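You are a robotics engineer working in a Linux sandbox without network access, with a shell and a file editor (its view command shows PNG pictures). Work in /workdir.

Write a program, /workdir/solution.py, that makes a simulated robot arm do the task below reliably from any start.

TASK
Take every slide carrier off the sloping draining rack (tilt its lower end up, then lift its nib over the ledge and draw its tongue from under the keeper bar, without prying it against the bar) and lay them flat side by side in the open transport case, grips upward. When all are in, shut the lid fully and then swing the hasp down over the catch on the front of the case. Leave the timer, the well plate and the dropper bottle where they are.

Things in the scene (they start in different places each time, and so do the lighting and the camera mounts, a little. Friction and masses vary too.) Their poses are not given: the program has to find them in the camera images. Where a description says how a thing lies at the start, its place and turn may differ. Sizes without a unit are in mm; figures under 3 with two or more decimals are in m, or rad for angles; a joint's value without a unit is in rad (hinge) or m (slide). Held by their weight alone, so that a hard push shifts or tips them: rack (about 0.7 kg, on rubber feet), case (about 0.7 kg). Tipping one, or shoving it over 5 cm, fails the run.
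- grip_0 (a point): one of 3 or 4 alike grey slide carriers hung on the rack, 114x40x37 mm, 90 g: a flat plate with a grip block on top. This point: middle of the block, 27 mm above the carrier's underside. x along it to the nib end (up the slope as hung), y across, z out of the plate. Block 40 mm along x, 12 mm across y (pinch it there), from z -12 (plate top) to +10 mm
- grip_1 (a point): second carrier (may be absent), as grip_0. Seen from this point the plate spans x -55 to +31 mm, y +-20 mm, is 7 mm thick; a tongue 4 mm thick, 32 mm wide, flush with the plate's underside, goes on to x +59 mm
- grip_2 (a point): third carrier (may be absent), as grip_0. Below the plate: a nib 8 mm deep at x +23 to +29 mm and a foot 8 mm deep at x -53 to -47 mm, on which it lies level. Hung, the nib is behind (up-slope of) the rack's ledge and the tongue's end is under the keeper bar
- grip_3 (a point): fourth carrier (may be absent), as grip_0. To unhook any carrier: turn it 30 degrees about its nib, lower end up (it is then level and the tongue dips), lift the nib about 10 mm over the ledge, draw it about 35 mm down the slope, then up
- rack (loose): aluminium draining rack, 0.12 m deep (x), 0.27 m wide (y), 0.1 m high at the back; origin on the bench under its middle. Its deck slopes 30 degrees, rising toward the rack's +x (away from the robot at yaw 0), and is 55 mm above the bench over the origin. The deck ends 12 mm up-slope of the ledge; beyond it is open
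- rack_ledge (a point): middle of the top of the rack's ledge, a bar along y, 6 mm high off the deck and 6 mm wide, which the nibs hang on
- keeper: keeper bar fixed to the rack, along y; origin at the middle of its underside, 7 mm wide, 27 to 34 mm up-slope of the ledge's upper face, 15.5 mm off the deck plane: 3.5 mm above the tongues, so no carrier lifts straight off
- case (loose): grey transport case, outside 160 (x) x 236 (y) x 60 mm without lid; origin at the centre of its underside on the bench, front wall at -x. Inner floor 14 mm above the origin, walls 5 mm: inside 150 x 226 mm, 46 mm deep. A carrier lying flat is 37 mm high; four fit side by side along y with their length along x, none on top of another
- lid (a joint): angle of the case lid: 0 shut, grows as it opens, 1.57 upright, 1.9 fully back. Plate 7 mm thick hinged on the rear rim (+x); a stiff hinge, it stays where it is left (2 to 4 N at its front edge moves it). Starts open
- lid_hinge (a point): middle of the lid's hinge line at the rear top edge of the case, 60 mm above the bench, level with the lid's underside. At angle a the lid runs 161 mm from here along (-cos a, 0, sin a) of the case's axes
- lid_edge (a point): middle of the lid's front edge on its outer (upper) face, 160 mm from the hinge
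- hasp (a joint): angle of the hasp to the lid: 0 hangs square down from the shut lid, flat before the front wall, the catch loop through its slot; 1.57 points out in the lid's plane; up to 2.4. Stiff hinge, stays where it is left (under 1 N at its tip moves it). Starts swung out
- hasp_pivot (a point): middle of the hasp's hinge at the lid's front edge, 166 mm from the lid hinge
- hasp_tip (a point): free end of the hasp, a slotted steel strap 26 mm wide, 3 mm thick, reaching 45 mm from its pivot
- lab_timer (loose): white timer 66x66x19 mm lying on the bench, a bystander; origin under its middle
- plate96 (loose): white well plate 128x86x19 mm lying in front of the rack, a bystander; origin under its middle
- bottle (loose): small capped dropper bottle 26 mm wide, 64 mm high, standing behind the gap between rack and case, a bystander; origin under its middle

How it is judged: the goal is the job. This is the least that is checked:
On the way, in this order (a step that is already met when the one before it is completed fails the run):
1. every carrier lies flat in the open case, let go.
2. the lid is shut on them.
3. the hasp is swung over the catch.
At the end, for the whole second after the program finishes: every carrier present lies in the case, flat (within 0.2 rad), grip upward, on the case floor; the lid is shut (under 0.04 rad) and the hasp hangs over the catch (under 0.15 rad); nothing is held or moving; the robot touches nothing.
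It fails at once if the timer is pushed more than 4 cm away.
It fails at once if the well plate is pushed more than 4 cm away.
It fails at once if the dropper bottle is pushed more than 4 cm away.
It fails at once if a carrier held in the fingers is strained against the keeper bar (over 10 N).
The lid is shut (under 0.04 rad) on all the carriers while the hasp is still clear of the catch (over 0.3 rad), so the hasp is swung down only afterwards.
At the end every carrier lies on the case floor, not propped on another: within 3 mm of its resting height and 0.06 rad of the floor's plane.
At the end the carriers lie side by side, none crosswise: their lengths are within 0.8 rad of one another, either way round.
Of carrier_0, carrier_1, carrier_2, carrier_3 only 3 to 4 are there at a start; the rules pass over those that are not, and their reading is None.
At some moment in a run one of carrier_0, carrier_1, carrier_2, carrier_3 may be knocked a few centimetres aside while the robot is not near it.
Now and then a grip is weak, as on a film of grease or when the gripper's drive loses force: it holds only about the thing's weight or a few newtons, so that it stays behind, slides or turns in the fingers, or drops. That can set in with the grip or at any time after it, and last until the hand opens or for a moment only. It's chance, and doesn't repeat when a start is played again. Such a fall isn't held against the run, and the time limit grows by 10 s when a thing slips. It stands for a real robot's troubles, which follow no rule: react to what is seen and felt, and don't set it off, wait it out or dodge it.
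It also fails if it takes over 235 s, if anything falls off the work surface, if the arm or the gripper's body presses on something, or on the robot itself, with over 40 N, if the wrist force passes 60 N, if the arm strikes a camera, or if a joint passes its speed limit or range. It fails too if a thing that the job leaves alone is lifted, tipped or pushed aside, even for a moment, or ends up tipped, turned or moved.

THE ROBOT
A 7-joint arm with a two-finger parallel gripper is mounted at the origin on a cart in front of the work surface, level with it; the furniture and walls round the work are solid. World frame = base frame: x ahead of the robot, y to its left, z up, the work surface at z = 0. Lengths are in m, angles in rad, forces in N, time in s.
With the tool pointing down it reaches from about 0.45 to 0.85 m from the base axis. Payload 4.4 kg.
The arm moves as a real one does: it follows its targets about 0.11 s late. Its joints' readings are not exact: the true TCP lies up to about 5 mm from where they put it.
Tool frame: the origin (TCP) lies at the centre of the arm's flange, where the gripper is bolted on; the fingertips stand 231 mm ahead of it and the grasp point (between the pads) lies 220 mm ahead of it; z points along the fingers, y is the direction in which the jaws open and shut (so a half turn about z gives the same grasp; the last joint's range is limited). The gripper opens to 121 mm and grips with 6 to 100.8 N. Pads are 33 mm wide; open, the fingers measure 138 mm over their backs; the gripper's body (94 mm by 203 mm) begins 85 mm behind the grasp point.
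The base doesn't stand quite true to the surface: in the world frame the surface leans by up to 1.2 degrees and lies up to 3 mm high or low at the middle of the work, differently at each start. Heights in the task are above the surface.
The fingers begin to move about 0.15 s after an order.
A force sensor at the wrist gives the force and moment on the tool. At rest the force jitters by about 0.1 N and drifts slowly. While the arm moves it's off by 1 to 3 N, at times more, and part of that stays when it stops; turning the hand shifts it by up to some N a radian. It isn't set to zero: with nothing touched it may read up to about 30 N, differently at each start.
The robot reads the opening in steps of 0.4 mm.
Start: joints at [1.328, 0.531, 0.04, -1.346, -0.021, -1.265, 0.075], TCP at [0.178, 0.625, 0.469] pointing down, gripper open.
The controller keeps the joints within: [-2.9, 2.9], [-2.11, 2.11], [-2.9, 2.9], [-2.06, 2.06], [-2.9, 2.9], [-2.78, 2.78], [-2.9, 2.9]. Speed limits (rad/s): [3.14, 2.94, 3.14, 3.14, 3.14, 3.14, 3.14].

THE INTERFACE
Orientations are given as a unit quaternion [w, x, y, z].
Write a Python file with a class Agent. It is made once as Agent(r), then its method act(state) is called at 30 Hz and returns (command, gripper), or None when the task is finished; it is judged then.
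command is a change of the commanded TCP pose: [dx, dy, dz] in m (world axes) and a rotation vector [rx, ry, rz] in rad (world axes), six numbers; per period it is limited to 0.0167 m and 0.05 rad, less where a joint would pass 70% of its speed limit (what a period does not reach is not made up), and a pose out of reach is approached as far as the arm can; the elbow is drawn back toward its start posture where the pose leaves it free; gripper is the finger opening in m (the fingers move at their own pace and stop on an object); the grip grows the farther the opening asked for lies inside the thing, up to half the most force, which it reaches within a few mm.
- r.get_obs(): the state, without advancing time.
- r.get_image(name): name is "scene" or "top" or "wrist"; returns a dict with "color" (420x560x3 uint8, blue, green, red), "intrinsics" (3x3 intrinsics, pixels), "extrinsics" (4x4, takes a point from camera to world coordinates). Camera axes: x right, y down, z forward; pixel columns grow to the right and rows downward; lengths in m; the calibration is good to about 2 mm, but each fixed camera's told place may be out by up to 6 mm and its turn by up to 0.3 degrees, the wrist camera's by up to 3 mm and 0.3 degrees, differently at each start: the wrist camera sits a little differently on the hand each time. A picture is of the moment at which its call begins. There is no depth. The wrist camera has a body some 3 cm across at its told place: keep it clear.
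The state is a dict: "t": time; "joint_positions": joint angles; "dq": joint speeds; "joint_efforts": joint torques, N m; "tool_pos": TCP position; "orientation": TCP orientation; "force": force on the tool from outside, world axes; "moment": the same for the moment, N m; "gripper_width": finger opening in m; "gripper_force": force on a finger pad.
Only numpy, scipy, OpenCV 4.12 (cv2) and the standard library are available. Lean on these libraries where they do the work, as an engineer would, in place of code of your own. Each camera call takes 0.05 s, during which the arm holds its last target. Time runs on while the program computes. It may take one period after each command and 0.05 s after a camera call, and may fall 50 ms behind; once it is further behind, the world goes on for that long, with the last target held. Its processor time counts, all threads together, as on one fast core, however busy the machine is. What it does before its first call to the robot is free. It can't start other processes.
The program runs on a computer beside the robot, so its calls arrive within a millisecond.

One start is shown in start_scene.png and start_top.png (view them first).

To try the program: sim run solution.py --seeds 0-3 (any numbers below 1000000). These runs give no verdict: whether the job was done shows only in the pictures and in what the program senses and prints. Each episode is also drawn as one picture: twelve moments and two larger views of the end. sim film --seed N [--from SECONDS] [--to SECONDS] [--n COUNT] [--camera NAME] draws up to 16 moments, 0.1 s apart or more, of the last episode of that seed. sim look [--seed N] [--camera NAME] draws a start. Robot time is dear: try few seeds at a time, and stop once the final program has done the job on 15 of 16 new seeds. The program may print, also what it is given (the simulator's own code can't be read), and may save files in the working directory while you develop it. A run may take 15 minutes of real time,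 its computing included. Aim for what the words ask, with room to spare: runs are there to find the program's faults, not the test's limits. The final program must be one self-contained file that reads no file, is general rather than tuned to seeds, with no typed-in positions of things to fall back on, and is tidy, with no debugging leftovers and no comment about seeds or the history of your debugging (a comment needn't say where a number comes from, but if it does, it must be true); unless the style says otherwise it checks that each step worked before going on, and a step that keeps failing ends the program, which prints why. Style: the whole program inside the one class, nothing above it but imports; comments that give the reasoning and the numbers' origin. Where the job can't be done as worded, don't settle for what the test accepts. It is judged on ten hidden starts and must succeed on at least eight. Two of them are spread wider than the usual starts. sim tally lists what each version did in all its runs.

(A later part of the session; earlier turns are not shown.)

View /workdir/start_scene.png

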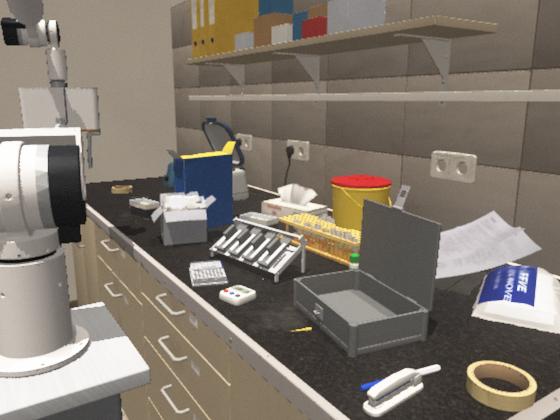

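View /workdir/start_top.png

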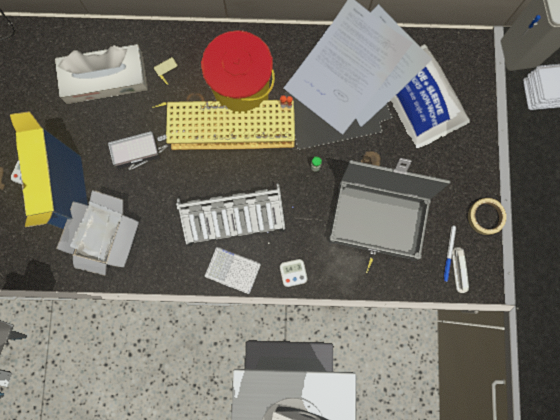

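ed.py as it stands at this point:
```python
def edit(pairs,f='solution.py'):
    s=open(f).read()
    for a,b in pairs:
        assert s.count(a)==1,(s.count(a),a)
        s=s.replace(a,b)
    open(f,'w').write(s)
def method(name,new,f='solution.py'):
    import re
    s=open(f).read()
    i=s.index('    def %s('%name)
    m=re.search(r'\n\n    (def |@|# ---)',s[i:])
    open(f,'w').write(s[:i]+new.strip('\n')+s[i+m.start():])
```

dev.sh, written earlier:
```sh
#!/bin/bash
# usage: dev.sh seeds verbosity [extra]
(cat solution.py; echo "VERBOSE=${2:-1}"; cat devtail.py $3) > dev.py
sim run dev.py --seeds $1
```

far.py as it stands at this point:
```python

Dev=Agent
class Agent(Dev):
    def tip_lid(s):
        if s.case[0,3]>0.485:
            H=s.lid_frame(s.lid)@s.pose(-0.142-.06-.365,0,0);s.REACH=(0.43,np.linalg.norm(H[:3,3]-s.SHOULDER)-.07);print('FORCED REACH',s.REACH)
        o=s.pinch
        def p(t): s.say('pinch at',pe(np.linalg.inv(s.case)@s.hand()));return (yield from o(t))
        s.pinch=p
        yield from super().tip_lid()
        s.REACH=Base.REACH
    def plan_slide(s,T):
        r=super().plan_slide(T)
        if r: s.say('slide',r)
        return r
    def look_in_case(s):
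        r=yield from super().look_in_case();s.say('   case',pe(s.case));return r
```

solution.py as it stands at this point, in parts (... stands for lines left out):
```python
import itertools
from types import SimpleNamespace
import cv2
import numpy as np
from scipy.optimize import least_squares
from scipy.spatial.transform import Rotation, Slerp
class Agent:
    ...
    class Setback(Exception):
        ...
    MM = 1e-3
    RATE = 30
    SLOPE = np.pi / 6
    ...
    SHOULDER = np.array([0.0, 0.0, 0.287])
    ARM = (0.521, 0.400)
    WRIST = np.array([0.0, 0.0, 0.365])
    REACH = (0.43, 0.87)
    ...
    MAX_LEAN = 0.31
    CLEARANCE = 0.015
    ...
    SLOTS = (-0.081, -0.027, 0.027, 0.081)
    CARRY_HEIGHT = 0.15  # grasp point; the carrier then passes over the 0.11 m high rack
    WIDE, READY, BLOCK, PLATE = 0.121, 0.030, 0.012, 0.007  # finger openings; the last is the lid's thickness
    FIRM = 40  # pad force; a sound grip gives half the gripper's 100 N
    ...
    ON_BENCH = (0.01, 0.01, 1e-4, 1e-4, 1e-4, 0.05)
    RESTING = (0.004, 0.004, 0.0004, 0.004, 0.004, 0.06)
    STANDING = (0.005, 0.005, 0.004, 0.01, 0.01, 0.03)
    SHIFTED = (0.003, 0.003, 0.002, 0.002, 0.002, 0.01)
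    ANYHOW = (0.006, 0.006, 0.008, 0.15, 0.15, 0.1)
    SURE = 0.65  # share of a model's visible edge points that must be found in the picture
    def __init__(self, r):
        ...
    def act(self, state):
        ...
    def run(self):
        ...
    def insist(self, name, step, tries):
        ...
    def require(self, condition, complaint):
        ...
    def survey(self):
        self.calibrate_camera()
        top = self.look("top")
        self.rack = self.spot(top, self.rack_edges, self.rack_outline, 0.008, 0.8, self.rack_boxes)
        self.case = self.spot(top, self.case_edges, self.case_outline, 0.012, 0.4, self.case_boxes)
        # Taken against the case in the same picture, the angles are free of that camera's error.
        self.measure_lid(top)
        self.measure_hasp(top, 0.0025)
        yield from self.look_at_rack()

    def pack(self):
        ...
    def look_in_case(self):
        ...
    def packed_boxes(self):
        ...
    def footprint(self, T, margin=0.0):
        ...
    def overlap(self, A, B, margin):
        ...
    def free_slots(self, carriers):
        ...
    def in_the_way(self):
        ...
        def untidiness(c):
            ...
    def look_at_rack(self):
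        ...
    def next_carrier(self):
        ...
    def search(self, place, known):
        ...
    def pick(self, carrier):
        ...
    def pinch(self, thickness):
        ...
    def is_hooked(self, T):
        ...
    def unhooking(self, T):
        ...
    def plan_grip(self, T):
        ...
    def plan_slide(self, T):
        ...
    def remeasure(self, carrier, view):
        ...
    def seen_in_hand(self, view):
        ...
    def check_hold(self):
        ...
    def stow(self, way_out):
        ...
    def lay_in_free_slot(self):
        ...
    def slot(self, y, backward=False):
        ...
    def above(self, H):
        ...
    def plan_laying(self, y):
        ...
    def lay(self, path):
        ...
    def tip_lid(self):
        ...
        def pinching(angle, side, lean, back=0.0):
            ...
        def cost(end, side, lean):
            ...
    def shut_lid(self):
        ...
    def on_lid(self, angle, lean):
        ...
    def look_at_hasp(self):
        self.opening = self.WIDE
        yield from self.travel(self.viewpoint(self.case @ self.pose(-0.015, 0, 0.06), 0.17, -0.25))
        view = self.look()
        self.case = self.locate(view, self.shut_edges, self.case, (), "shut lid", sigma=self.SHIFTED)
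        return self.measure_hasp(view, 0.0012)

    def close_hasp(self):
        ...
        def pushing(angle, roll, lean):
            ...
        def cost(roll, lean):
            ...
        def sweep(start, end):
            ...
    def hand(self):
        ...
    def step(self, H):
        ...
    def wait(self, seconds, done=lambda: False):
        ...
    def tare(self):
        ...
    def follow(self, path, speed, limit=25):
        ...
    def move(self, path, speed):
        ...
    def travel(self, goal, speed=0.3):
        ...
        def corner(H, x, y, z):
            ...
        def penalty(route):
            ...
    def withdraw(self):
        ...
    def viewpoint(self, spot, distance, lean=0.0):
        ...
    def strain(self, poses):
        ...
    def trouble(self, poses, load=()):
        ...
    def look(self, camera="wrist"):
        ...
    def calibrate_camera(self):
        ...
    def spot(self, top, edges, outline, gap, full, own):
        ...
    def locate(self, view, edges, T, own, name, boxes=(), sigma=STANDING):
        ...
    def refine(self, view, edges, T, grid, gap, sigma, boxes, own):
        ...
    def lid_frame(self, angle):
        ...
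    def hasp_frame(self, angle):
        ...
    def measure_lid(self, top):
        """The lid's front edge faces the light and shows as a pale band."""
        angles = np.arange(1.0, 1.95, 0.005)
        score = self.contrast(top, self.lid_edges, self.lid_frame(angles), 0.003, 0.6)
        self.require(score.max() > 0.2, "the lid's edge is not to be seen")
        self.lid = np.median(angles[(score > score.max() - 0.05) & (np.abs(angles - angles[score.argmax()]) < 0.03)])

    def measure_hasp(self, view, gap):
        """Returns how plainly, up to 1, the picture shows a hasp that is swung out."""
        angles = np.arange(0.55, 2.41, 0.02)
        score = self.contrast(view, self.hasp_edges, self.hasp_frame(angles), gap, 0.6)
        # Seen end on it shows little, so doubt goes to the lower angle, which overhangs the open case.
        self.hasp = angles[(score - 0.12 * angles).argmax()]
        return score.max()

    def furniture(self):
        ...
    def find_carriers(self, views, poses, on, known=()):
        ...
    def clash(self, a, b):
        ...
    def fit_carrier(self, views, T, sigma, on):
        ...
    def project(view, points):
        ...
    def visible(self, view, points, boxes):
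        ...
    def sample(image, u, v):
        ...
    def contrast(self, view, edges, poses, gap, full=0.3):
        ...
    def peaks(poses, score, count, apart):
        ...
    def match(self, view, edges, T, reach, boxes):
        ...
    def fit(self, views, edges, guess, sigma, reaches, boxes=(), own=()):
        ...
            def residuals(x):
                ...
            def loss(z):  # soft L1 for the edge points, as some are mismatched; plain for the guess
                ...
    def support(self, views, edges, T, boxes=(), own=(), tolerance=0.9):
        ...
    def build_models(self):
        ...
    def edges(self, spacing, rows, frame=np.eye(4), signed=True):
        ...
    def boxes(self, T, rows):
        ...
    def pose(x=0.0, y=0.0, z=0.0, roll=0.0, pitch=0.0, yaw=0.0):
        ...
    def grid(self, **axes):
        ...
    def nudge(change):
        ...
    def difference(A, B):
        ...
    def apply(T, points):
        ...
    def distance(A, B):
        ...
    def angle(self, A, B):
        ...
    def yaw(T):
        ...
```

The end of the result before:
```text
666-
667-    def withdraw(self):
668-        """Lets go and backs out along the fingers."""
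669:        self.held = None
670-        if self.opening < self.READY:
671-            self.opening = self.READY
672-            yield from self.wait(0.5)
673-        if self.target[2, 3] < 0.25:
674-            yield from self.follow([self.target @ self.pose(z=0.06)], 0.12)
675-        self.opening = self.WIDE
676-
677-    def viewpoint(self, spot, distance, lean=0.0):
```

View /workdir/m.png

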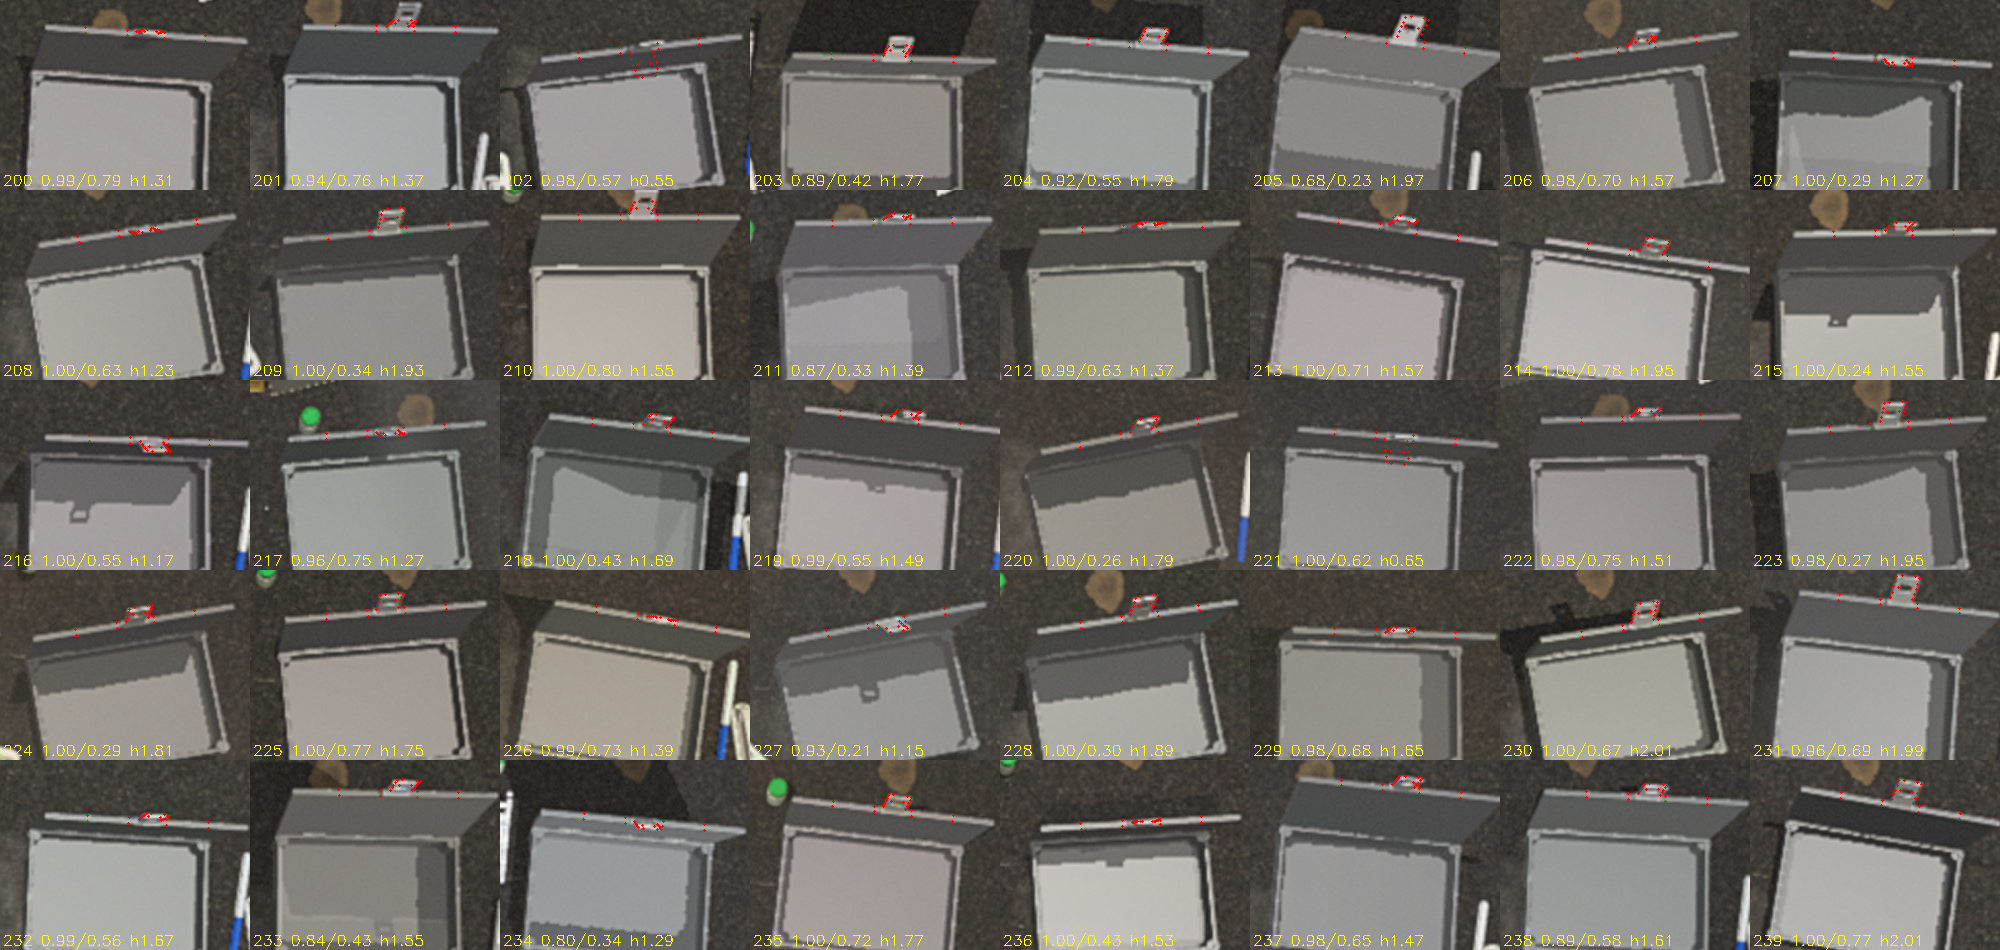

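```bash
cd /workdir && python3 kin.py 24 0.03 > d/k.txt 2>&1; grep -v "err 0.0" d/k.txt | cut -c1-200; grep -vc "ok$" d/k.txt
python3 - <<'E'
s=open('far.py').read().replace("if s.case[0,3]>0.485:","if 0:")
s+='''    def locate(s,v,e,T,own,name,*k,**kw):
        r=super().locate(v,e,T,own,name,*k,**kw)
        if name=='shut lid': s.say('shut lid support %.2f'%s.support([v],e,r),'seen',s.match(v,e,r,2,[]).seen,len(e))
        return r
'''
open('far.py','w').write(s)
E
./dev.sh 221,227 1 far.py | grep -v "found rack"
```

```text
0
seed 221: ran (138.45 s, 5.77 s of it while the program computed)
  peaks (forces smoothed over 0.04 s; joint_speed as a share of its limit): {'wrist_N': 19.79, 'joint_speed': 0.38}
  printed:
    0.1 lid 0.000 -> 1.562
    0.1 hasp 0.63 shows 0.26 case [ 448.305 -169.435    0.006   -0.      -0.      -0.111]
    3.2 rack [570.934 134.866  -4.82   -0.011   0.016  -0.082] case [ 448.305 -169.435    0.006   -0.      -0.      -0.111] lid 1.56 hasp 0.63
    5.8 found case 
    5.8    case [ 448.316 -172.237   -0.284   -0.007    0.013   -0.107]
    8.2 slide 0.015
    21.4 lay [-13.489 -81.041  46.036  -0.     -0.05    0.   ] trouble 0.00 held [ 6.277  0.071 -4.011 -0.001 -0.174  0.006]
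    28.8 found case [ -9.142 -80.745  -0.003] 1.00 1.44
    28.8    case [ 448.001 -172.712   -0.178   -0.013    0.016   -0.107]
    31.3 slide 0.015
    44.9 lay [-13.853 -27.     45.698  -0.     -0.2     0.   ] trouble 2.49 held [ 6.59   0.015 -3.592 -0.001 -0.177  0.003]
    53.2 found case [ -9.347 -80.803  -0.002] 1.00 1.45 | [-10.936 -28.157  -0.001] 1.00 1.38
    53.2    case [ 448.833 -171.642   -0.182   -0.012    0.015   -0.108]
    56.2 slide 0.015
    69.3 lay [-13.328  26.93   45.576  -0.      0.     -0.   ] trouble 2.21 held [ 5.957  0.089 -3.72  -0.001 -0.151  0.004]
    76.5 found case [ -8.806 -80.729  -0.   ] 1.00 1.46 | [-10.719 -28.084   0.005] 1.00 1.42 | [-8.596 28.443  0.003] 1.00 1.42
    76.5    case [ 447.942 -172.787   -0.378   -0.016    0.014   -0.108]
    79.0 slide 0.015
    93.1 lay [-13.05   80.928  46.645   0.     -0.05    0.   ] trouble 0.00 held [ 6.063  0.073 -4.54  -0.    -0.198  0.   ]
    100.7 found case [ -9.308 -80.805  -0.003] 1.00 1.44 | [-10.746 -28.075   0.004] 1.00 1.44 | [-8.787 28.446  0.   ] 1.00 1.41 | [-9.328 81.262  0.004] 0.99 1.35
    100.7    case [ 448.203 -172.337   -0.347   -0.013    0.014   -0.107]
    108.7   follow tip_lid lim 5  peak [-0.6  0.8  0. ] left 0.3 grip 121.0 0.0
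    109.5 pinch at [ 82.32  -52.297 202.482   0.008  -0.001  -1.571]
    111.2   follow tip_lid lim 25  peak [2.2 1.  7.3] left 0.9 grip 6.8 50.4
    124.8 shut lid support 0.91 seen 86 86
    124.8 hasp 1.51 shows 0.68 case [ 447.353 -172.952    0.852   -0.013    0.013   -0.109]
    136.9 shut lid support 0.91 seen 86 86
    136.9 hasp 0.63 shows 0.23 case [ 452.361 -172.309    0.852   -0.013    0.013   -0.107]
    Done: 4 carriers packed, lid shut, hasp over the catch.
    d/r_364009.pkl t=136.9
seed 227: ran (142.9 s, 5.72 s of it while the program computed)
  peaks (forces smoothed over 0.04 s; joint_speed as a share of its limit): {'wrist_N': 17.26, 'joint_speed': 0.49}
  printed:
    0.1 lid 0.000 -> 1.540
    0.1 hasp 1.15 shows 0.24 case [ 508.704 -208.481    0.       0.      -0.       0.166]
    4.6 rack [594.051 118.542   1.345   0.01    0.011  -0.117] case [ 508.704 -208.481    0.       0.      -0.       0.166] lid 1.54 hasp 1.15
    7.7 found case 
    7.7    case [ 514.222 -204.276   -2.152    0.016    0.004    0.171]
    9.9 slide 0.015
    24.0 lay [-13.01  -81.11   46.326   0.     -0.05    0.   ] trouble 0.00 held [ 5.967  0.115 -4.225 -0.    -0.2    0.001]
    31.6 found case [ -7.577 -80.216  -0.003] 1.00 1.29
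    31.6    case [ 513.946 -204.62    -2.183    0.019    0.006    0.173]
    34.5 slide 0.015
    49.9 lay [-13.132 -27.085  46.115  -0.     -0.175   0.   ] trouble 0.00 held [ 5.938  0.097 -4.152 -0.    -0.174  0.002]
    58.6 found case [ -7.652 -80.167  -0.001] 1.00 1.35 | [ -7.907 -26.784  -0.001] 1.00 1.34
    58.6    case [ 514.21  -204.321   -2.154    0.019    0.007    0.172]
    60.9 slide 0.015
    76.2 lay [-12.86   26.942  46.16    0.     -0.175  -0.   ] trouble 0.00 held [ 5.673  0.078 -4.25  -0.001 -0.172  0.004]
    84.3 found case [ -7.766 -80.13   -0.002] 1.00 1.35 | [ -8.128 -26.706   0.   ] 1.00 1.37 | [-8.331 27.513  0.002] 1.00 1.31
    84.3    case [ 514.398 -204.057   -1.954    0.019    0.005    0.173]
    86.6 slide 0.015
    100.4 lay [-12.83   80.944  46.421  -0.     -0.05   -0.   ] trouble 0.00 held [ 5.808  0.07  -4.357 -0.001 -0.199  0.003]
    107.8 found case [ -7.73  -80.089  -0.002] 1.00 1.36 | [ -8.188 -26.65   -0.002] 1.00 1.39 | [-8.498 27.502  0.001] 1.00 1.34 | [-8.013 82.383  0.004] 1.00 1.37
    107.8    case [ 514.093 -204.48    -2.156    0.018    0.007    0.172]
    115.6   follow tip_lid lim 5  peak [ 0.4 -0.3  0.8] left 0.3 grip 121.0 0.0
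    116.4 pinch at [ 79.09  -52.287 202.506   0.031  -0.001  -1.571]
    118.9   follow tip_lid lim 25  peak [1.6 1.2 7.2] left 0.8 grip 6.8 50.4
    131.4 shut lid support 0.91 seen 86 86
    131.4 hasp 1.21 shows 1.00 case [ 512.947 -205.087   -1.039    0.018    0.007    0.171]
    141.4 shut lid support 0.91 seen 86 86
    141.4 hasp 0.63 shows 0.19 case [ 514.639 -204.05    -0.894    0.018    0.007    0.168]
    Done: 4 carriers packed, lid shut, hasp over the catch.
    d/r_341599.pkl t=141.4
seed 221 drawn, picture: /workdir/pics/film_46_221.png
seed 227 drawn, picture: /workdir/pics/film_46_227.png
2 run
```

```bash
cd /workdir && python3 - <<'E'
from ed import *
edit([
("self.measure_hasp(top, 0.0025)","self.measure_hasp(top, 0.0025, 1.0)  # it starts swung out"),
("self.measure_hasp(view, 0.0012)","self.measure_hasp(view, 0.0012, 0.55)"),
("def measure_hasp(self, view, gap):","def measure_hasp(self, view, gap, lowest):"),
("np.arange(0.55, 2.41, 0.02)","np.arange(lowest, 2.41, 0.02)"),
])
E
sed -n 1,345p solution.py
```

```bash
cd /workdir && sed -n 345,600p solution.py
```

```text
import itertools
from types import SimpleNamespace

import cv2
import numpy as np
from scipy.optimize import least_squares
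from scipy.spatial.transform import Rotation, Slerp


class Agent:
    """Packs the slide carriers from the draining rack into the case, then shuts lid and hasp.

    Seeing: every thing is a set of known 3-D edges.  A grid of poses is scored by the contrast
    across those edges and the best are refined by least squares.  The top camera only says where
    to look and how far the lid is open; rack, carriers and case are then measured with the wrist
    camera from close by, which cancels the error of the joint readings.

    Moving: the job is one generator that yields a command each period.  Poses are 4x4 matrices.
    The "hand" frame sits at the grasp point with z up the fingers and x toward the wrist camera,
    so an unturned hand points straight down and a positive pitch leans it away from the robot.
    Shapes are written in mm, everything else is in m, rad, N and s.
    """

    class Setback(Exception):
        """A step did not work; the scene is looked at afresh and the step is tried again."""

    MM = 1e-3
    RATE = 30
    SLOPE = np.pi / 6
    # Shoulder and wrist centres come from a fit of tool poses to joint readings.  In a trial the
    # arm followed slow moves down to 0.39 m between the two; stretched out it spans 0.92 m.
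    SHOULDER = np.array([0.0, 0.0, 0.287])
    ARM = (0.521, 0.400)
    WRIST = np.array([0.0, 0.0, 0.365])
    REACH = (0.43, 0.87)
    # Leaning further toward the robot at rack height lines the hand up with the forearm, where
    # the wrist joints would have to whirl.
    MAX_LEAN = 0.31
    CLEARANCE = 0.015
    # Four 40 mm carriers in 226 mm: 14 mm between them, 12 mm to the walls.  Filled from the far
    # side, so that none is carried over another.
    SLOTS = (-0.081, -0.027, 0.027, 0.081)
    CARRY_HEIGHT = 0.15  # grasp point; the carrier then passes over the 0.11 m high rack
    WIDE, READY, BLOCK, PLATE = 0.121, 0.030, 0.012, 0.007  # finger openings; the last is the lid's thickness
    FIRM = 40  # pad force; a sound grip gives half the gripper's 100 N
    # How far a fit may stray from its first guess: x, y, z, roll, pitch, yaw.
    ON_BENCH = (0.01, 0.01, 1e-4, 1e-4, 1e-4, 0.05)
    RESTING = (0.004, 0.004, 0.0004, 0.004, 0.004, 0.06)
    STANDING = (0.005, 0.005, 0.004, 0.01, 0.01, 0.03)
    SHIFTED = (0.003, 0.003, 0.002, 0.002, 0.002, 0.01)
    ANYHOW = (0.006, 0.006, 0.008, 0.15, 0.15, 0.1)
    SURE = 0.65  # share of a model's visible edge points that must be found in the picture

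    def __init__(self, r):
        self.r = r
        self.build_models()
        self.state = None  # the latest readings
        self.target = None  # the commanded hand pose
        self.rest = None  # what the force sensor reads when nothing is touched
        self.opening = self.WIDE  # the commanded finger opening
        self.mount_fix = np.eye(4)  # from the wrist camera's told place to its true one
        self.rack = self.case = self.lid = self.hasp = None  # poses and angles, as last measured
        self.held = None  # pose of the carrier in the hand frame
        self.packed = []  # carriers last seen in the case
        self.total = 3  # most carriers seen on the rack at once; there are at least three
        self.lost_at = None  # where a carrier that goes missing was last held
        self.searched_in_vain = False
        self.script = self.run()

    def act(self, state):
        self.state = state
        command = next(self.script, None)
        return None if command is None else (command, self.opening)

    # ------------------------------------------------------------------ the job

    def run(self):
        self.target = self.hand()
        self.tare()
        try:
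            yield from self.insist("finding the rack and the case", self.survey, 3)
            yield from self.insist("packing the carriers", self.pack, 8)
            yield from self.insist("tipping the lid", self.tip_lid, 3)
            yield from self.insist("shutting the lid", self.shut_lid, 3)
            yield from self.insist("closing the hasp", self.close_hasp, 3)
            print("Done: %d carriers packed, lid shut, hasp over the catch." % len(self.packed))
        except RuntimeError as reason:
            print("Stopped:", reason)

    def insist(self, name, step, tries):
        for _ in range(tries):
            try:
                return (yield from step())
            except self.Setback as setback:
                reason = setback
                print("%.0f s, %s: %s" % (self.state["t"], name, reason))
            yield from self.withdraw()
        raise RuntimeError("%s failed %d times, last because %s" % (name, tries, reason))

    def require(self, condition, complaint):
        if not condition:
            raise self.Setback(complaint)

    def survey(self):
        self.calibrate_camera()
        top = self.look("top")
        self.rack = self.spot(top, self.rack_edges, self.rack_outline, 0.008, 0.8, self.rack_boxes)
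        self.case = self.spot(top, self.case_edges, self.case_outline, 0.012, 0.4, self.case_boxes)
        # Taken against the case in the same picture, the angles are free of that camera's error.
        self.measure_lid(top)
        self.measure_hasp(top, 0.0025, 1.0)  # it starts swung out
        yield from self.look_at_rack()

    def pack(self):
        for _ in range(10):  # four carriers, and some to spare for tidying
            yield from self.look_in_case()
            carrier = self.in_the_way()
            if carrier is None:
                carrier = yield from self.next_carrier()
            if carrier is None:
                return
            others = [c for c in self.packed if c is not carrier]
            way_out = yield from self.pick(carrier)
            self.packed = others
            yield from self.stow(way_out)
        raise RuntimeError("the carriers do not stay where they are laid")

    # ------------------------------------------------------------------ choosing what to move

    def look_in_case(self):
        """Finds the carriers that lie flat in the case; returns whether all expected are there."""
        expected, best = self.packed, []
        # Close by, the pale floor fills the picture and is not overexposed.  A held carrier hides
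        # what is under it, so then look from the side.
        for side in (0, 0.05, -0.05) if self.held is None else (0.13, 0.08):
            yield from self.travel(self.viewpoint(self.case @ self.pose(-0.015, side, 0.04), 0.13), 0.2)
            view = self.look()
            if self.held is not None:
                view.boxes += self.boxes(view.hand @ self.held, self.carrier_boxes)
            self.case = self.locate(view, self.case_edges, self.case, self.case_boxes, "case", self.packed_boxes())
            best = max(best, self.find_carriers([view], self.case @ self.case_grid, "case"), key=len)
            if len(best) >= len(expected):
                break
        self.packed = best
        return len(best) >= len(expected)

    def packed_boxes(self):
        return [box for c in self.packed for box in self.boxes(c.T, self.carrier_boxes)]

    def footprint(self, T, margin=0.0):
        x, y = 0.057 + margin, 0.020 + margin
        corners = [(0.002 + a, b, -0.015) for a, b in ((x, y), (-x, y), (-x, -y), (x, -y))]
        return self.apply(np.linalg.inv(self.case) @ T, corners)[:, :2].astype(np.float32)

    def overlap(self, A, B, margin):
        return cv2.intersectConvexConvex(self.footprint(A, margin), self.footprint(B))[0] > 0

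    def free_slots(self, carriers):
        return [y for y in self.SLOTS if not any(self.overlap(self.slot(y), c.T, 0.004) for c in carriers)]

    def in_the_way(self):
        """The carrier in the case that lies askew or takes up room that is still needed, if any."""
        def untidiness(c):
            T = np.linalg.inv(self.case) @ c.T
            return min(abs(T[1, 3] - y) for y in self.SLOTS) + 0.06 * abs(T[1, 0])

        askew = [c for c in self.packed if abs(c.T[:3, 0] @ self.case[:3, 1]) > 0.2
                 or any(self.overlap(c.T, d.T, -0.003) for d in self.packed if d is not c)]
        crowded = len(self.free_slots(self.packed)) < self.total - len(self.packed)
        movable = [c for c in (self.packed if crowded else askew)
                   if self.free_slots([d for d in self.packed if d is not c])]
        self.require(movable or not (crowded or askew), "there is no room to straighten the carriers in the case")
        return max(movable, key=untidiness, default=None)

    def look_at_rack(self):
        """Returns the carriers that hang on the ledge."""
        yield from self.travel(self.viewpoint(self.rack @ self.pose(-0.02, 0, 0.07), 0.14, -0.2))
        view = self.look()
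        self.rack = self.locate(view, self.rack_edges, self.rack, self.rack_boxes, "rack")
        hung = self.find_carriers([view], self.rack @ self.ledge_grid, "rack")
        self.total = max(self.total, len(hung))
        return hung

    def next_carrier(self):
        """The next carrier that is not yet flat in the case, or None when there is no more."""
        hung = yield from self.look_at_rack()
        count = len(hung) + len(self.packed)
        self.require(count <= 4, "there seem to be more than four carriers")
        missing = count < self.total
        # A fallen carrier comes first, as it may lie where the next one is to go.  With none known
        # to be missing, one last look round the rack rules out a fourth that was knocked off.
        if count < 4 and (not hung or (missing and not self.searched_in_vain)):
            places = [self.rack @ self.pose(-0.06)]
            if missing:
                between = (self.rack + self.case) / 2
                places += [self.case, between, self.rack @ self.pose(-0.17), self.case @ self.pose(-0.15)]
                places = ([] if self.lost_at is None else [self.lost_at]) + places
            for place in places:
                strays = yield from self.search(place[:2, 3], hung + self.packed)
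                if strays:
                    return max(strays, key=lambda c: c.T[2, 3])
            self.searched_in_vain = True
            if missing and not hung:
                raise RuntimeError("a carrier is nowhere to be seen grip upward, so the case is left open")
        # The nearest goes first, so that none is carried over another.  One that has to slide away
        # from the lid needs the ledge beside it empty, and waits.
        hung.sort(key=lambda c: self.distance(c.T, self.case))
        return next((c for c in hung if c is hung[-1] or not self.plan_slide(c.T)), None)

    def search(self, place, known):
        """Carriers at any height and tilt round a place; two views 0.1 m apart give the depth."""
        views = []
        for side in (0.05, -0.05):
            spot = self.pose(*place, 0.04, yaw=self.yaw(self.case)) @ self.pose(y=side)
            yield from self.travel(self.viewpoint(spot, 0.22))
            views.append(self.look())
        return self.find_carriers(views, spot @ self.pose(y=0.05) @ self.bench_grid, "loose", known)

    # ------------------------------------------------------------------ picking

    def pick(self, carrier):
        """Grips the carrier and lifts it clear; returns the hand's path, for putting it back."""
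        slide = self.plan_slide(carrier.T)
        T = carrier.T @ self.pose(y=slide)
        cost, grip = self.plan_grip(T)
        self.require(cost < 6, "the hand cannot get at the carrier")
        self.opening = min(0.08 + 2 * abs(slide), self.WIDE)  # to see the whole carrier between the fingers
        yield from self.travel(T @ grip @ self.pose(-0.02, 0, 0.05))
        T = self.remeasure(carrier, self.look()) @ self.pose(y=slide)
        _, grip = self.plan_grip(T)
        self.opening = self.READY + 2 * abs(slide)
        yield from self.move([T @ grip @ self.pose(z=0.028)], 0.08)
        yield from self.wait(1.0, lambda: self.state["gripper_width"] < self.opening + 0.003)
        yield from self.follow([T @ grip], 0.028, limit=5)
        yield from self.wait(0.2)
        self.require(self.distance(self.hand(), T @ grip) < 0.007, "the fingers met something above the grip")
        self.lost_at = T
        while slide and self.opening > self.BLOCK:  # closing slowly, one finger brings it along the ledge
            self.opening -= 0.001
            yield np.zeros(6)
        yield from self.pinch(self.BLOCK)
        # Closing has centred it between the pads.
        self.held = self.pose(*(np.linalg.inv(self.hand()) @ T)[:3, 3] * (1, 0, 1))
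        self.held[:3, :3] = grip[:3, :3].T
        self.held = self.seen_in_hand(self.look())
        path = [self.target]
        if self.is_hooked(T):
            turn, free = ([C @ grip for C in part] for part in self.unhooking(T))
            strained = yield from self.follow(turn, 0.02, limit=6)
            yield from self.wait(0.25)
            # Had it turned in the fingers, its tongue would still be close under the keeper bar.
            now = self.seen_in_hand(self.look())
            slipped = self.angle(now, self.held) > 0.15 or self.distance(now, self.held) > 0.004
            if strained or slipped or self.state["gripper_force"] < self.FIRM:
                yield from self.follow(path, 0.02, limit=4)
                raise self.Setback("the carrier did not tilt freely in a firm grip")
            self.tare()
            if (yield from self.follow(free, 0.025, limit=4.5)):
                yield from self.follow(turn[-1:], 0.025, limit=4.5)
                raise self.Setback("the carrier caught on the rack")
            path += turn + free
        up = self.target.copy()
        up[2, 3] = max(self.CARRY_HEIGHT, up[2, 3] + 0.04)
        self.require(not (yield from self.follow([up], 0.1, limit=7)), "the carrier caught on something")
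        return path + [up]

    def pinch(self, thickness):
        """Closes the fingers, and takes a fresh grip if this one feels weak."""
        for _ in range(3):
            self.opening = 0.0
            yield from self.wait(0.8)
            self.require(abs(self.state["gripper_width"] - thickness) < 0.003, "the fingers did not close on it")
            if self.state["gripper_force"] > self.FIRM:
                return
            print("%.0f s: the grip feels weak, gripping again" % self.state["t"])
            self.opening = self.READY
            yield from self.wait(0.5)
        raise self.Setback("the grip stays weak")

    def is_hooked(self, T):
        """Whether the tongue's end is under the keeper bar, or nearly."""
        u, y, n = self.apply(np.linalg.inv(self.rack @ self.deck) @ T, (0.059, 0, -0.015))
        return 0.015 < u < 0.06 and abs(y) < 0.135 and -0.01 < n < 0.02

    def unhooking(self, T):
        """Carrier poses that tilt it level about its nib, and those that then take it out.

        Level, the nib has to rise 2 mm to pass the ledge and the tongue may rise 12 mm before it
        meets the keeper bar; 8 mm is near the middle.  With the tilt's own 3 mm that puts the nib
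        about 10 mm up.  The tongue is out after 23 mm of drawing.
        """
        nib = self.pose(0.029, 0, -0.027)
        slope = np.arcsin(np.clip(self.rack[:3, 2] @ T[:3, 0], -1, 1))
        turn = [self.pose(z=0.003 * s ** 0.5) @ T @ nib @ self.pose(pitch=slope * s) @ np.linalg.inv(nib)
                for s in np.linspace(0.1, 1, 10)]
        return turn, [turn[-1] @ self.pose(x, 0, z) for x, z in ((0, 0.005), (-0.012, 0.005), (-0.036, 0.001))]

    def plan_grip(self, T):
        """Cost and hand pose on the carrier: as square to it as the arm's reach and the lid allow."""
        stages, options = [T], []
        if self.is_hooked(T):
            turn, free = self.unhooking(T)
            stages += [turn[4], turn[-1], free[-1], self.pose(z=0.04) @ free[-1]]
        for flip, tilt in itertools.product((0, np.pi), np.arange(-0.45, 0.46, 0.025)):
            # Over the centre of mass, with the fingertips' lowest corner 3 mm above the plate.
            height = -0.009 + 0.011 * np.cos(tilt) + 0.0165 * abs(np.sin(tilt))
            grip = self.pose(-0.005, 0, height, yaw=flip) @ self.pose(pitch=tilt)
            H = T @ grip
            outward = np.r_[H[:2, 3] / np.linalg.norm(H[:2, 3]), 0]
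            poses = [H @ self.pose(-0.02, 0, 0.05)] + [C @ grip for C in stages]
            cost = abs(tilt) + 10 * max(0, -H[:3, 2] @ outward - self.MAX_LEAN) + self.trouble(poses)
            # The last joint cannot turn the camera right round to the robot's side.
            facing = H[:3, 0] @ outward
            options.append((cost + 0.1 * (1 - facing) + 10 * (facing < -0.7), grip))
        return min(options, key=lambda o: o[0])

    def plan_slide(self, T):
        """How far along the ledge a hung carrier has to go before it is unhooked; mostly not at all.

        The gripper's body reaches 102 mm to each side.  With the case close beside the rack it
        would catch the lid's edge, and 1 N there spins the case.  The open fingers can span 45 mm
        of offset.
        """
        if not self.is_hooked(T):
            return 0.0
        away = np.sign(T[:3, 1] @ (T[:3, 3] - self.case[:3, 3]))
        slide, least = 0.0, self.plan_grip(T)[0]
        for y in np.linspace(0.015, 0.045, 5) * away:
            price = 0.15 + 2 * abs(y)  # in the grip's cost, where 1 is a radian of tilt
            if price > least:
                break
            cost = price + self.plan_grip(T @ self.pose(y=y))[0]
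            if cost < least:
                slide, least = y, cost
        return slide

    def remeasure(self, carrier, view):
        """The carrier's pose from the close view.  What it rests on is larger and tells its depth."""
        T, views, sigma = carrier.T, [view], self.RESTING
        if carrier.on == "loose":
            views, sigma = carrier.views + [view], self.ANYHOW
        else:
            old, edges, own = {"rack": (self.rack, self.rack_edges, self.rack_boxes),
                               "case": (self.case, self.case_edges, self.case_boxes)}[carrier.on]
            new = self.fit([view], edges, old, self.SHIFTED, (3, 2), self.boxes(T, self.carrier_boxes), own)
```

```text
            new = self.fit([view], edges, old, self.SHIFTED, (3, 2), self.boxes(T, self.carrier_boxes), own)
            T = new @ np.linalg.inv(old) @ T
        T = self.fit_carrier(views, T, sigma, carrier.on).T
        self.require(self.support([view], self.slide_edges, T, self.furniture(), self.carrier_boxes, 1.5) > self.SURE,
                     "the carrier is no longer where it was")
        return T

    def seen_in_hand(self, view):
        """Pose of the held carrier in the hand: the pads leave it free only to slide and to pitch."""
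        self.check_hold()
        edges, own, T = self.carrier_edges, self.carrier_boxes, view.hand @ self.held
        sigma = (0.002, 0.001, 0.0005, 0.003, 0.01, 0.02)
        C = self.fit([view], edges, T, sigma, (4, 3, 2), (), own)
        # The slides' ends lie on its own plate, so they show alike over any ground.  The tongue
        # can vanish against the case floor, and is trusted only once they say it has slipped.
        if self.support([view], self.slide_ends, C, (), own, 1.5) < 0.6:
            shown = edges[self.visible(view, self.apply(T, edges[:, :3]), self.boxes(T, own))]
            poses = T @ self.slip_grid
            score = sum(self.contrast(view, e, poses, 0.0015) for e in (shown, shown[shown[:, 9] > 0]))
            slipped = self.fit([view], edges, poses[score.argmax()], sigma, (3, 2), (), own)
            C = max(C, slipped, key=lambda P: sum(self.support([view], e, P, (), own, 1.2)
                                                  for e in (edges, self.slide_ends)))
        return np.linalg.inv(view.hand) @ C

    def check_hold(self):
        if self.held is not None and self.state["gripper_width"] < self.BLOCK - 0.004:
            self.held, self.lost_at = None, self.hand()
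            raise self.Setback("the carrier slipped out of the fingers")

    # ------------------------------------------------------------------ laying down

    def stow(self, way_out):
        """Lays the held carrier in the case.  Failing that it goes back the way it came, which
        frees the hand to put things right."""
        try:
            yield from self.lay_in_free_slot()
        except self.Setback:
            if self.held is not None:
                yield from self.travel(way_out[-1], 0.2)
                yield from self.follow(way_out[-2::-1], 0.02, limit=6)
            raise

    def lay_in_free_slot(self):
        for _ in range(3):
            slots = self.free_slots(self.packed)
            self.require(slots, "no slot is free")
            # From over the slot, make sure that nothing has moved since the case was last seen.
            yield from self.travel(self.above(self.plan_laying(slots[0])[0]), 0.2)
            view = self.look()
            self.held = self.seen_in_hand(view)
            view.boxes += self.boxes(view.hand @ self.held, self.carrier_boxes)
            shares = [self.support([view], self.slide_edges, c.T, self.furniture(), self.carrier_boxes, 3)
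                      for c in self.packed]
            shares.append(self.support([view], self.case_edges, self.case, self.packed_boxes(), self.case_boxes, 3))
            if min(shares) > 0.6 and (yield from self.lay(self.plan_laying(slots[0]))):
                self.packed.append(SimpleNamespace(T=self.slot(slots[0])))
                return
            self.require((yield from self.look_in_case()), "a carrier in the case is not to be seen")
        raise self.Setback("the way into the slot stays blocked")

    def slot(self, y, backward=False):
        """A carrier's pose in a slot: 6 mm ahead of the middle, to keep the wrist camera off the lid."""
        return self.case @ self.pose(-0.006, y, 0.041, yaw=np.pi * backward) @ self.pose(-0.002)

    def above(self, H):
        H = H.copy()
        H[2, 3] = self.case[2, 3] + 0.125  # a tilted carrier's low end stays over the 60 mm rim
        return H

    def plan_laying(self, y):
        """Hand poses from the touch of the carrier's low end to its lying flat in the slot.

        The hand could not stand square to the carrier at the rack, and here the lid keeps it from
        leaning the other way.  So one end lands first and the block then pivots between the pads.
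        """
        flat = self.slot(y, backward=self.held[0, 0] < 0)
        grasp = np.linalg.inv(self.held)[:3, 3]
        options = []
        for lean in np.arange(-0.3, 0.31, 0.025):
            H = self.case @ self.pose(pitch=lean)
            slant = -np.arcsin(flat[:3, 2] @ (H @ self.held)[:3, 0])
            end = self.pose(0.029 if slant > 0 else -0.053, 0, -0.027)  # nib or foot
            path = np.tile(H, (6, 1, 1))
            for P, s in zip(path, np.linspace(1, 0, 6)):
                P[:3, 3] = self.apply(flat @ end @ self.pose(pitch=slant * s) @ np.linalg.inv(end), grasp)
            cost = abs(slant) + 0.5 * abs(lean) + self.trouble([self.above(path[0]), path[0], path[-1]])
            options.append((cost, path))
        return list(min(options, key=lambda o: o[0])[1])

    def lay(self, path):
        """Returns False, still holding the carrier, if something is in its way."""
        start = self.above(path[0])
        yield from self.move([start], 0.05)
        # Touching a little early means that it has slid down in the fingers: that is the floor too.
        if not (yield from self.follow([self.pose(z=0.006) @ path[0]], 0.035, limit=4.5)):
            yield from self.wait(0.2)
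            self.tare()
            yield from self.follow([self.pose(z=-0.004) @ path[0]], 0.012, limit=2.5)
        early = self.target[2, 3] - path[0][2, 3]
        if early > 0.018:
            yield from self.follow([start], 0.08)
            return False
        self.held, self.lost_at = None, self.case
        self.opening = self.BLOCK - 0.0002  # a grip of a few newtons, in which the block can pivot
        yield from self.wait(0.3)
        yield from self.follow([self.pose(z=early) @ H for H in path], 0.025, limit=15)
        yield from self.wait(0.2)
        yield from self.withdraw()
        return True

    # ------------------------------------------------------------------ lid and hasp

    def tip_lid(self):
        """Pinches the lid beside the hasp and turns it, hand and all, until it leans well forward.

        Pushing the upright lid takes 3 N or more, and on a slippery bench the case slides first.
        The pinch turns it with a couple, which does not shove.
        """
        outer = np.sign(self.case[:3, 1] @ self.case[:3, 3])  # the side further from the base

        def pinching(angle, side, lean, back=0.0):
            # The fingertips reach 30 mm down the 7 mm plate; the hand may lean away from the hasp.
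            plate = self.lid_frame(angle) @ self.pose(-0.142, 0.052 * side, 0.0035, pitch=-np.pi / 2)
            return plate @ self.pose(roll=-side * lean) @ self.pose(z=back, yaw=np.pi / 2 * outer)

        def cost(end, side, lean):
            poses = [pinching(a, side, lean, back) for a in (self.lid, end) for back in (0, 0.06)]
            return end + lean + 0.05 * (side != outer) + self.strain(poses)

        options = itertools.product(np.arange(1.15, 1.41, 0.05), (1, -1), np.arange(0, 0.46, 0.075))
        end, *grip = min(options, key=lambda o: cost(*o))
        if self.lid < end + 0.05:
            return
        self.opening = self.WIDE  # takes in a lid that is 0.3 rad from where it was seen
        yield from self.travel(pinching(self.lid, *grip, 0.06))
        blocked = yield from self.follow([pinching(self.lid, *grip)], 0.04, limit=5)
        self.require(not blocked, "the fingers met the lid's edge")
        self.opening = self.READY
        yield from self.wait(1.5, lambda: self.state["gripper_width"] < self.READY + 0.003)
        yield from self.pinch(self.PLATE)
        stuck = yield from self.follow([pinching(a, *grip) for a in np.linspace(self.lid, end, 20)], 0.04, limit=25)
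        yield from self.wait(0.2)
        # Still flat between the pads, the lid has the hand's angle.
        self.require(abs(self.state["gripper_width"] - self.PLATE) < 0.003, "the lid did not follow the fingers")
        self.lid = np.arctan2(self.target[:3, 2] @ self.case[:3, 2], -self.target[:3, 2] @ self.case[:3, 0])
        self.require(not stuck, "the lid does not turn")
        yield from self.withdraw()

    def shut_lid(self):
        """Presses the lid down with both fingertips, one each side of the hasp."""
        angles = np.linspace(self.lid + 0.1, 0.06, 24)
        leans = np.arange(-0.2, 0.21, 0.05)
        lean = min(leans, key=lambda a: abs(a) + self.strain([self.on_lid(b, a) for b in angles[[0, 8, 16, -1]]]))
        path = [self.on_lid(a, lean) for a in angles]
        self.opening = 0.08
        over = path[0].copy()
        over[2, 3] = self.case[2, 3] + 0.11 + 0.19 * np.sin(self.lid)  # above the hasp's tip
        yield from self.travel(over)
        self.require(not (yield from self.follow(path[:1], 0.1, limit=6)), "the fingers met something behind the lid")
        self.require(not (yield from self.follow(path, 0.05, limit=15)), "the lid is blocked")
        yield from self.wait(0.3)
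        yield from self.follow([self.on_lid(-0.04, lean)], 0.01, limit=10)
        gap = self.hand()[2, 3] - self.on_lid(0, lean)[2, 3]
        yield from self.follow([self.pose(z=0.05) @ self.target], 0.1)
        # 3.5 mm under the fingers is 0.028 rad.
        self.require(gap < 0.0035, "the lid stands %.0f mm open" % (gap / self.MM))
        self.lid = 0.0

    def on_lid(self, angle, lean):
        """Hand pose with the fingertips on the lid's outer face.

        While the lid is steep they slide toward the hinge: their friction then presses the case
        down and takes back some of the push toward the robot.
        """
        lid, H = self.lid_frame(angle), self.case @ self.pose(pitch=lean)
        tips = np.array([(-0.0165, 0, -0.011), (0.0165, 0, -0.011)]) @ H[:3, :3].T @ lid[:3, :3]
        radius = np.interp(angle, (0.6, 1.4), (0.132, 0.150))
        H[:3, 3] = self.apply(lid, (-radius - tips[0, 0], 0, 0.007 - tips[:, 2].min()))
        return H

    def look_at_hasp(self):
        self.opening = self.WIDE
        yield from self.travel(self.viewpoint(self.case @ self.pose(-0.015, 0, 0.06), 0.17, -0.25))
        view = self.look()
        self.case = self.locate(view, self.shut_edges, self.case, (), "shut lid", sigma=self.SHIFTED)
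        return self.measure_hasp(view, 0.0012, 0.55)

    def close_hasp(self):
        """Sweeps the hasp down with the fingertips' edge, 38 mm out, between its slot and its end."""
        yield from self.look_at_hasp()

        def pushing(angle, roll, lean):
            pivot = self.hasp_frame(0)
            # It ends leaning toward the robot, so the tips reach the strap before the fingers reach the lid.
            H = pivot @ self.pose(roll=roll, pitch=np.interp(angle, (0.3, 0.8), (-0.1, lean)))
            edge = self.apply(self.pose(pitch=angle), (-0.0015, 0, -0.038))
            # Rolled fingers are to be centred at the catch loop's height, some 10 mm above the tips.
            edge[1] = 0.01 * np.tan(roll)
            H[:3, 3] = self.apply(pivot, edge) - H[:3, :3] @ (0.0165, 0, -0.011)
            return H

        def cost(roll, lean):
            return abs(roll) + 0.5 * lean + self.trouble([pushing(a, roll, lean) for a in (1.5, 0.8, 0.55, 0.3, 0)])

        def sweep(start, end):
            return [pushing(a, *stance) for a in np.linspace(start, end, 12)]

        # Close to the base the hand must roll aside and lean outward to keep the wrist in reach.
        stance = min(itertools.product(np.arange(-0.4, 0.41, 0.05), (-0.1, 0.05, 0.2)), key=lambda s: cost(*s))
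        self.opening = 0.0
        yield from self.travel(self.pose(z=0.025) @ pushing(2.4, *stance))  # over a fully raised hasp
        yield from self.wait(1.0, lambda: self.state["gripper_width"] < 0.003)
        self.require(not (yield from self.follow(sweep(2.4, 0.6), 0.05, limit=8)), "the hasp is blocked")
        self.opening = 0.016  # lets the 12 mm catch loop pass between the fingers
        yield from self.wait(0.4)
        self.require(not (yield from self.follow(sweep(0.6, 0.3), 0.02, limit=8)), "the hasp is blocked")
        yield from self.wait(0.2)
        self.tare()
        yield from self.follow(sweep(0.3, -0.2), 0.015, limit=3.5)  # aimed past shut, so that touch ends it
        yield from self.wait(0.2)
        ended = self.hand()
        back = self.case @ self.pose(-0.012) @ np.linalg.inv(self.case) @ self.target
        yield from self.follow([back, self.pose(z=0.08) @ back], 0.08)
        # From above its own hinge hides a hasp that is nearly down.  So the picture tells that the
        # fingers took it with them, and where they ended tells how far it went.
        showing = yield from self.look_at_hasp()
        short = self.difference(pushing(0, *stance), ended)[0] / -0.038
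        self.require(showing < 0.55 and short < 0.07, "the hasp still stands out")

    # ------------------------------------------------------------------ moving

    def hand(self):
        tool = np.eye(4)
        tool[:3, :3] = Rotation.from_quat(self.state["orientation"], scalar_first=True).as_matrix()
        tool[:3, 3] = self.state["tool_pos"]
        return tool @ self.tool_to_hand

    def step(self, H):
        """The command that takes the commanded hand pose to H."""
        old, new = (T @ np.linalg.inv(self.tool_to_hand) for T in (self.target, H))
        self.target = H
        return np.r_[new[:3, 3] - old[:3, 3], Rotation.from_matrix(new[:3, :3] @ old[:3, :3].T).as_rotvec()]

    def wait(self, seconds, done=lambda: False):
        for _ in range(round(seconds * self.RATE)):
            if done():
                return
            yield np.zeros(6)

    def tare(self):
        """The force sensor has an offset that shifts as the hand moves; call this when touching nothing."""
        self.rest = self.state["force"].copy()

    def follow(self, path, speed, limit=25):
        """Moves through the poses; stops and returns True if the force passes the limit.
```

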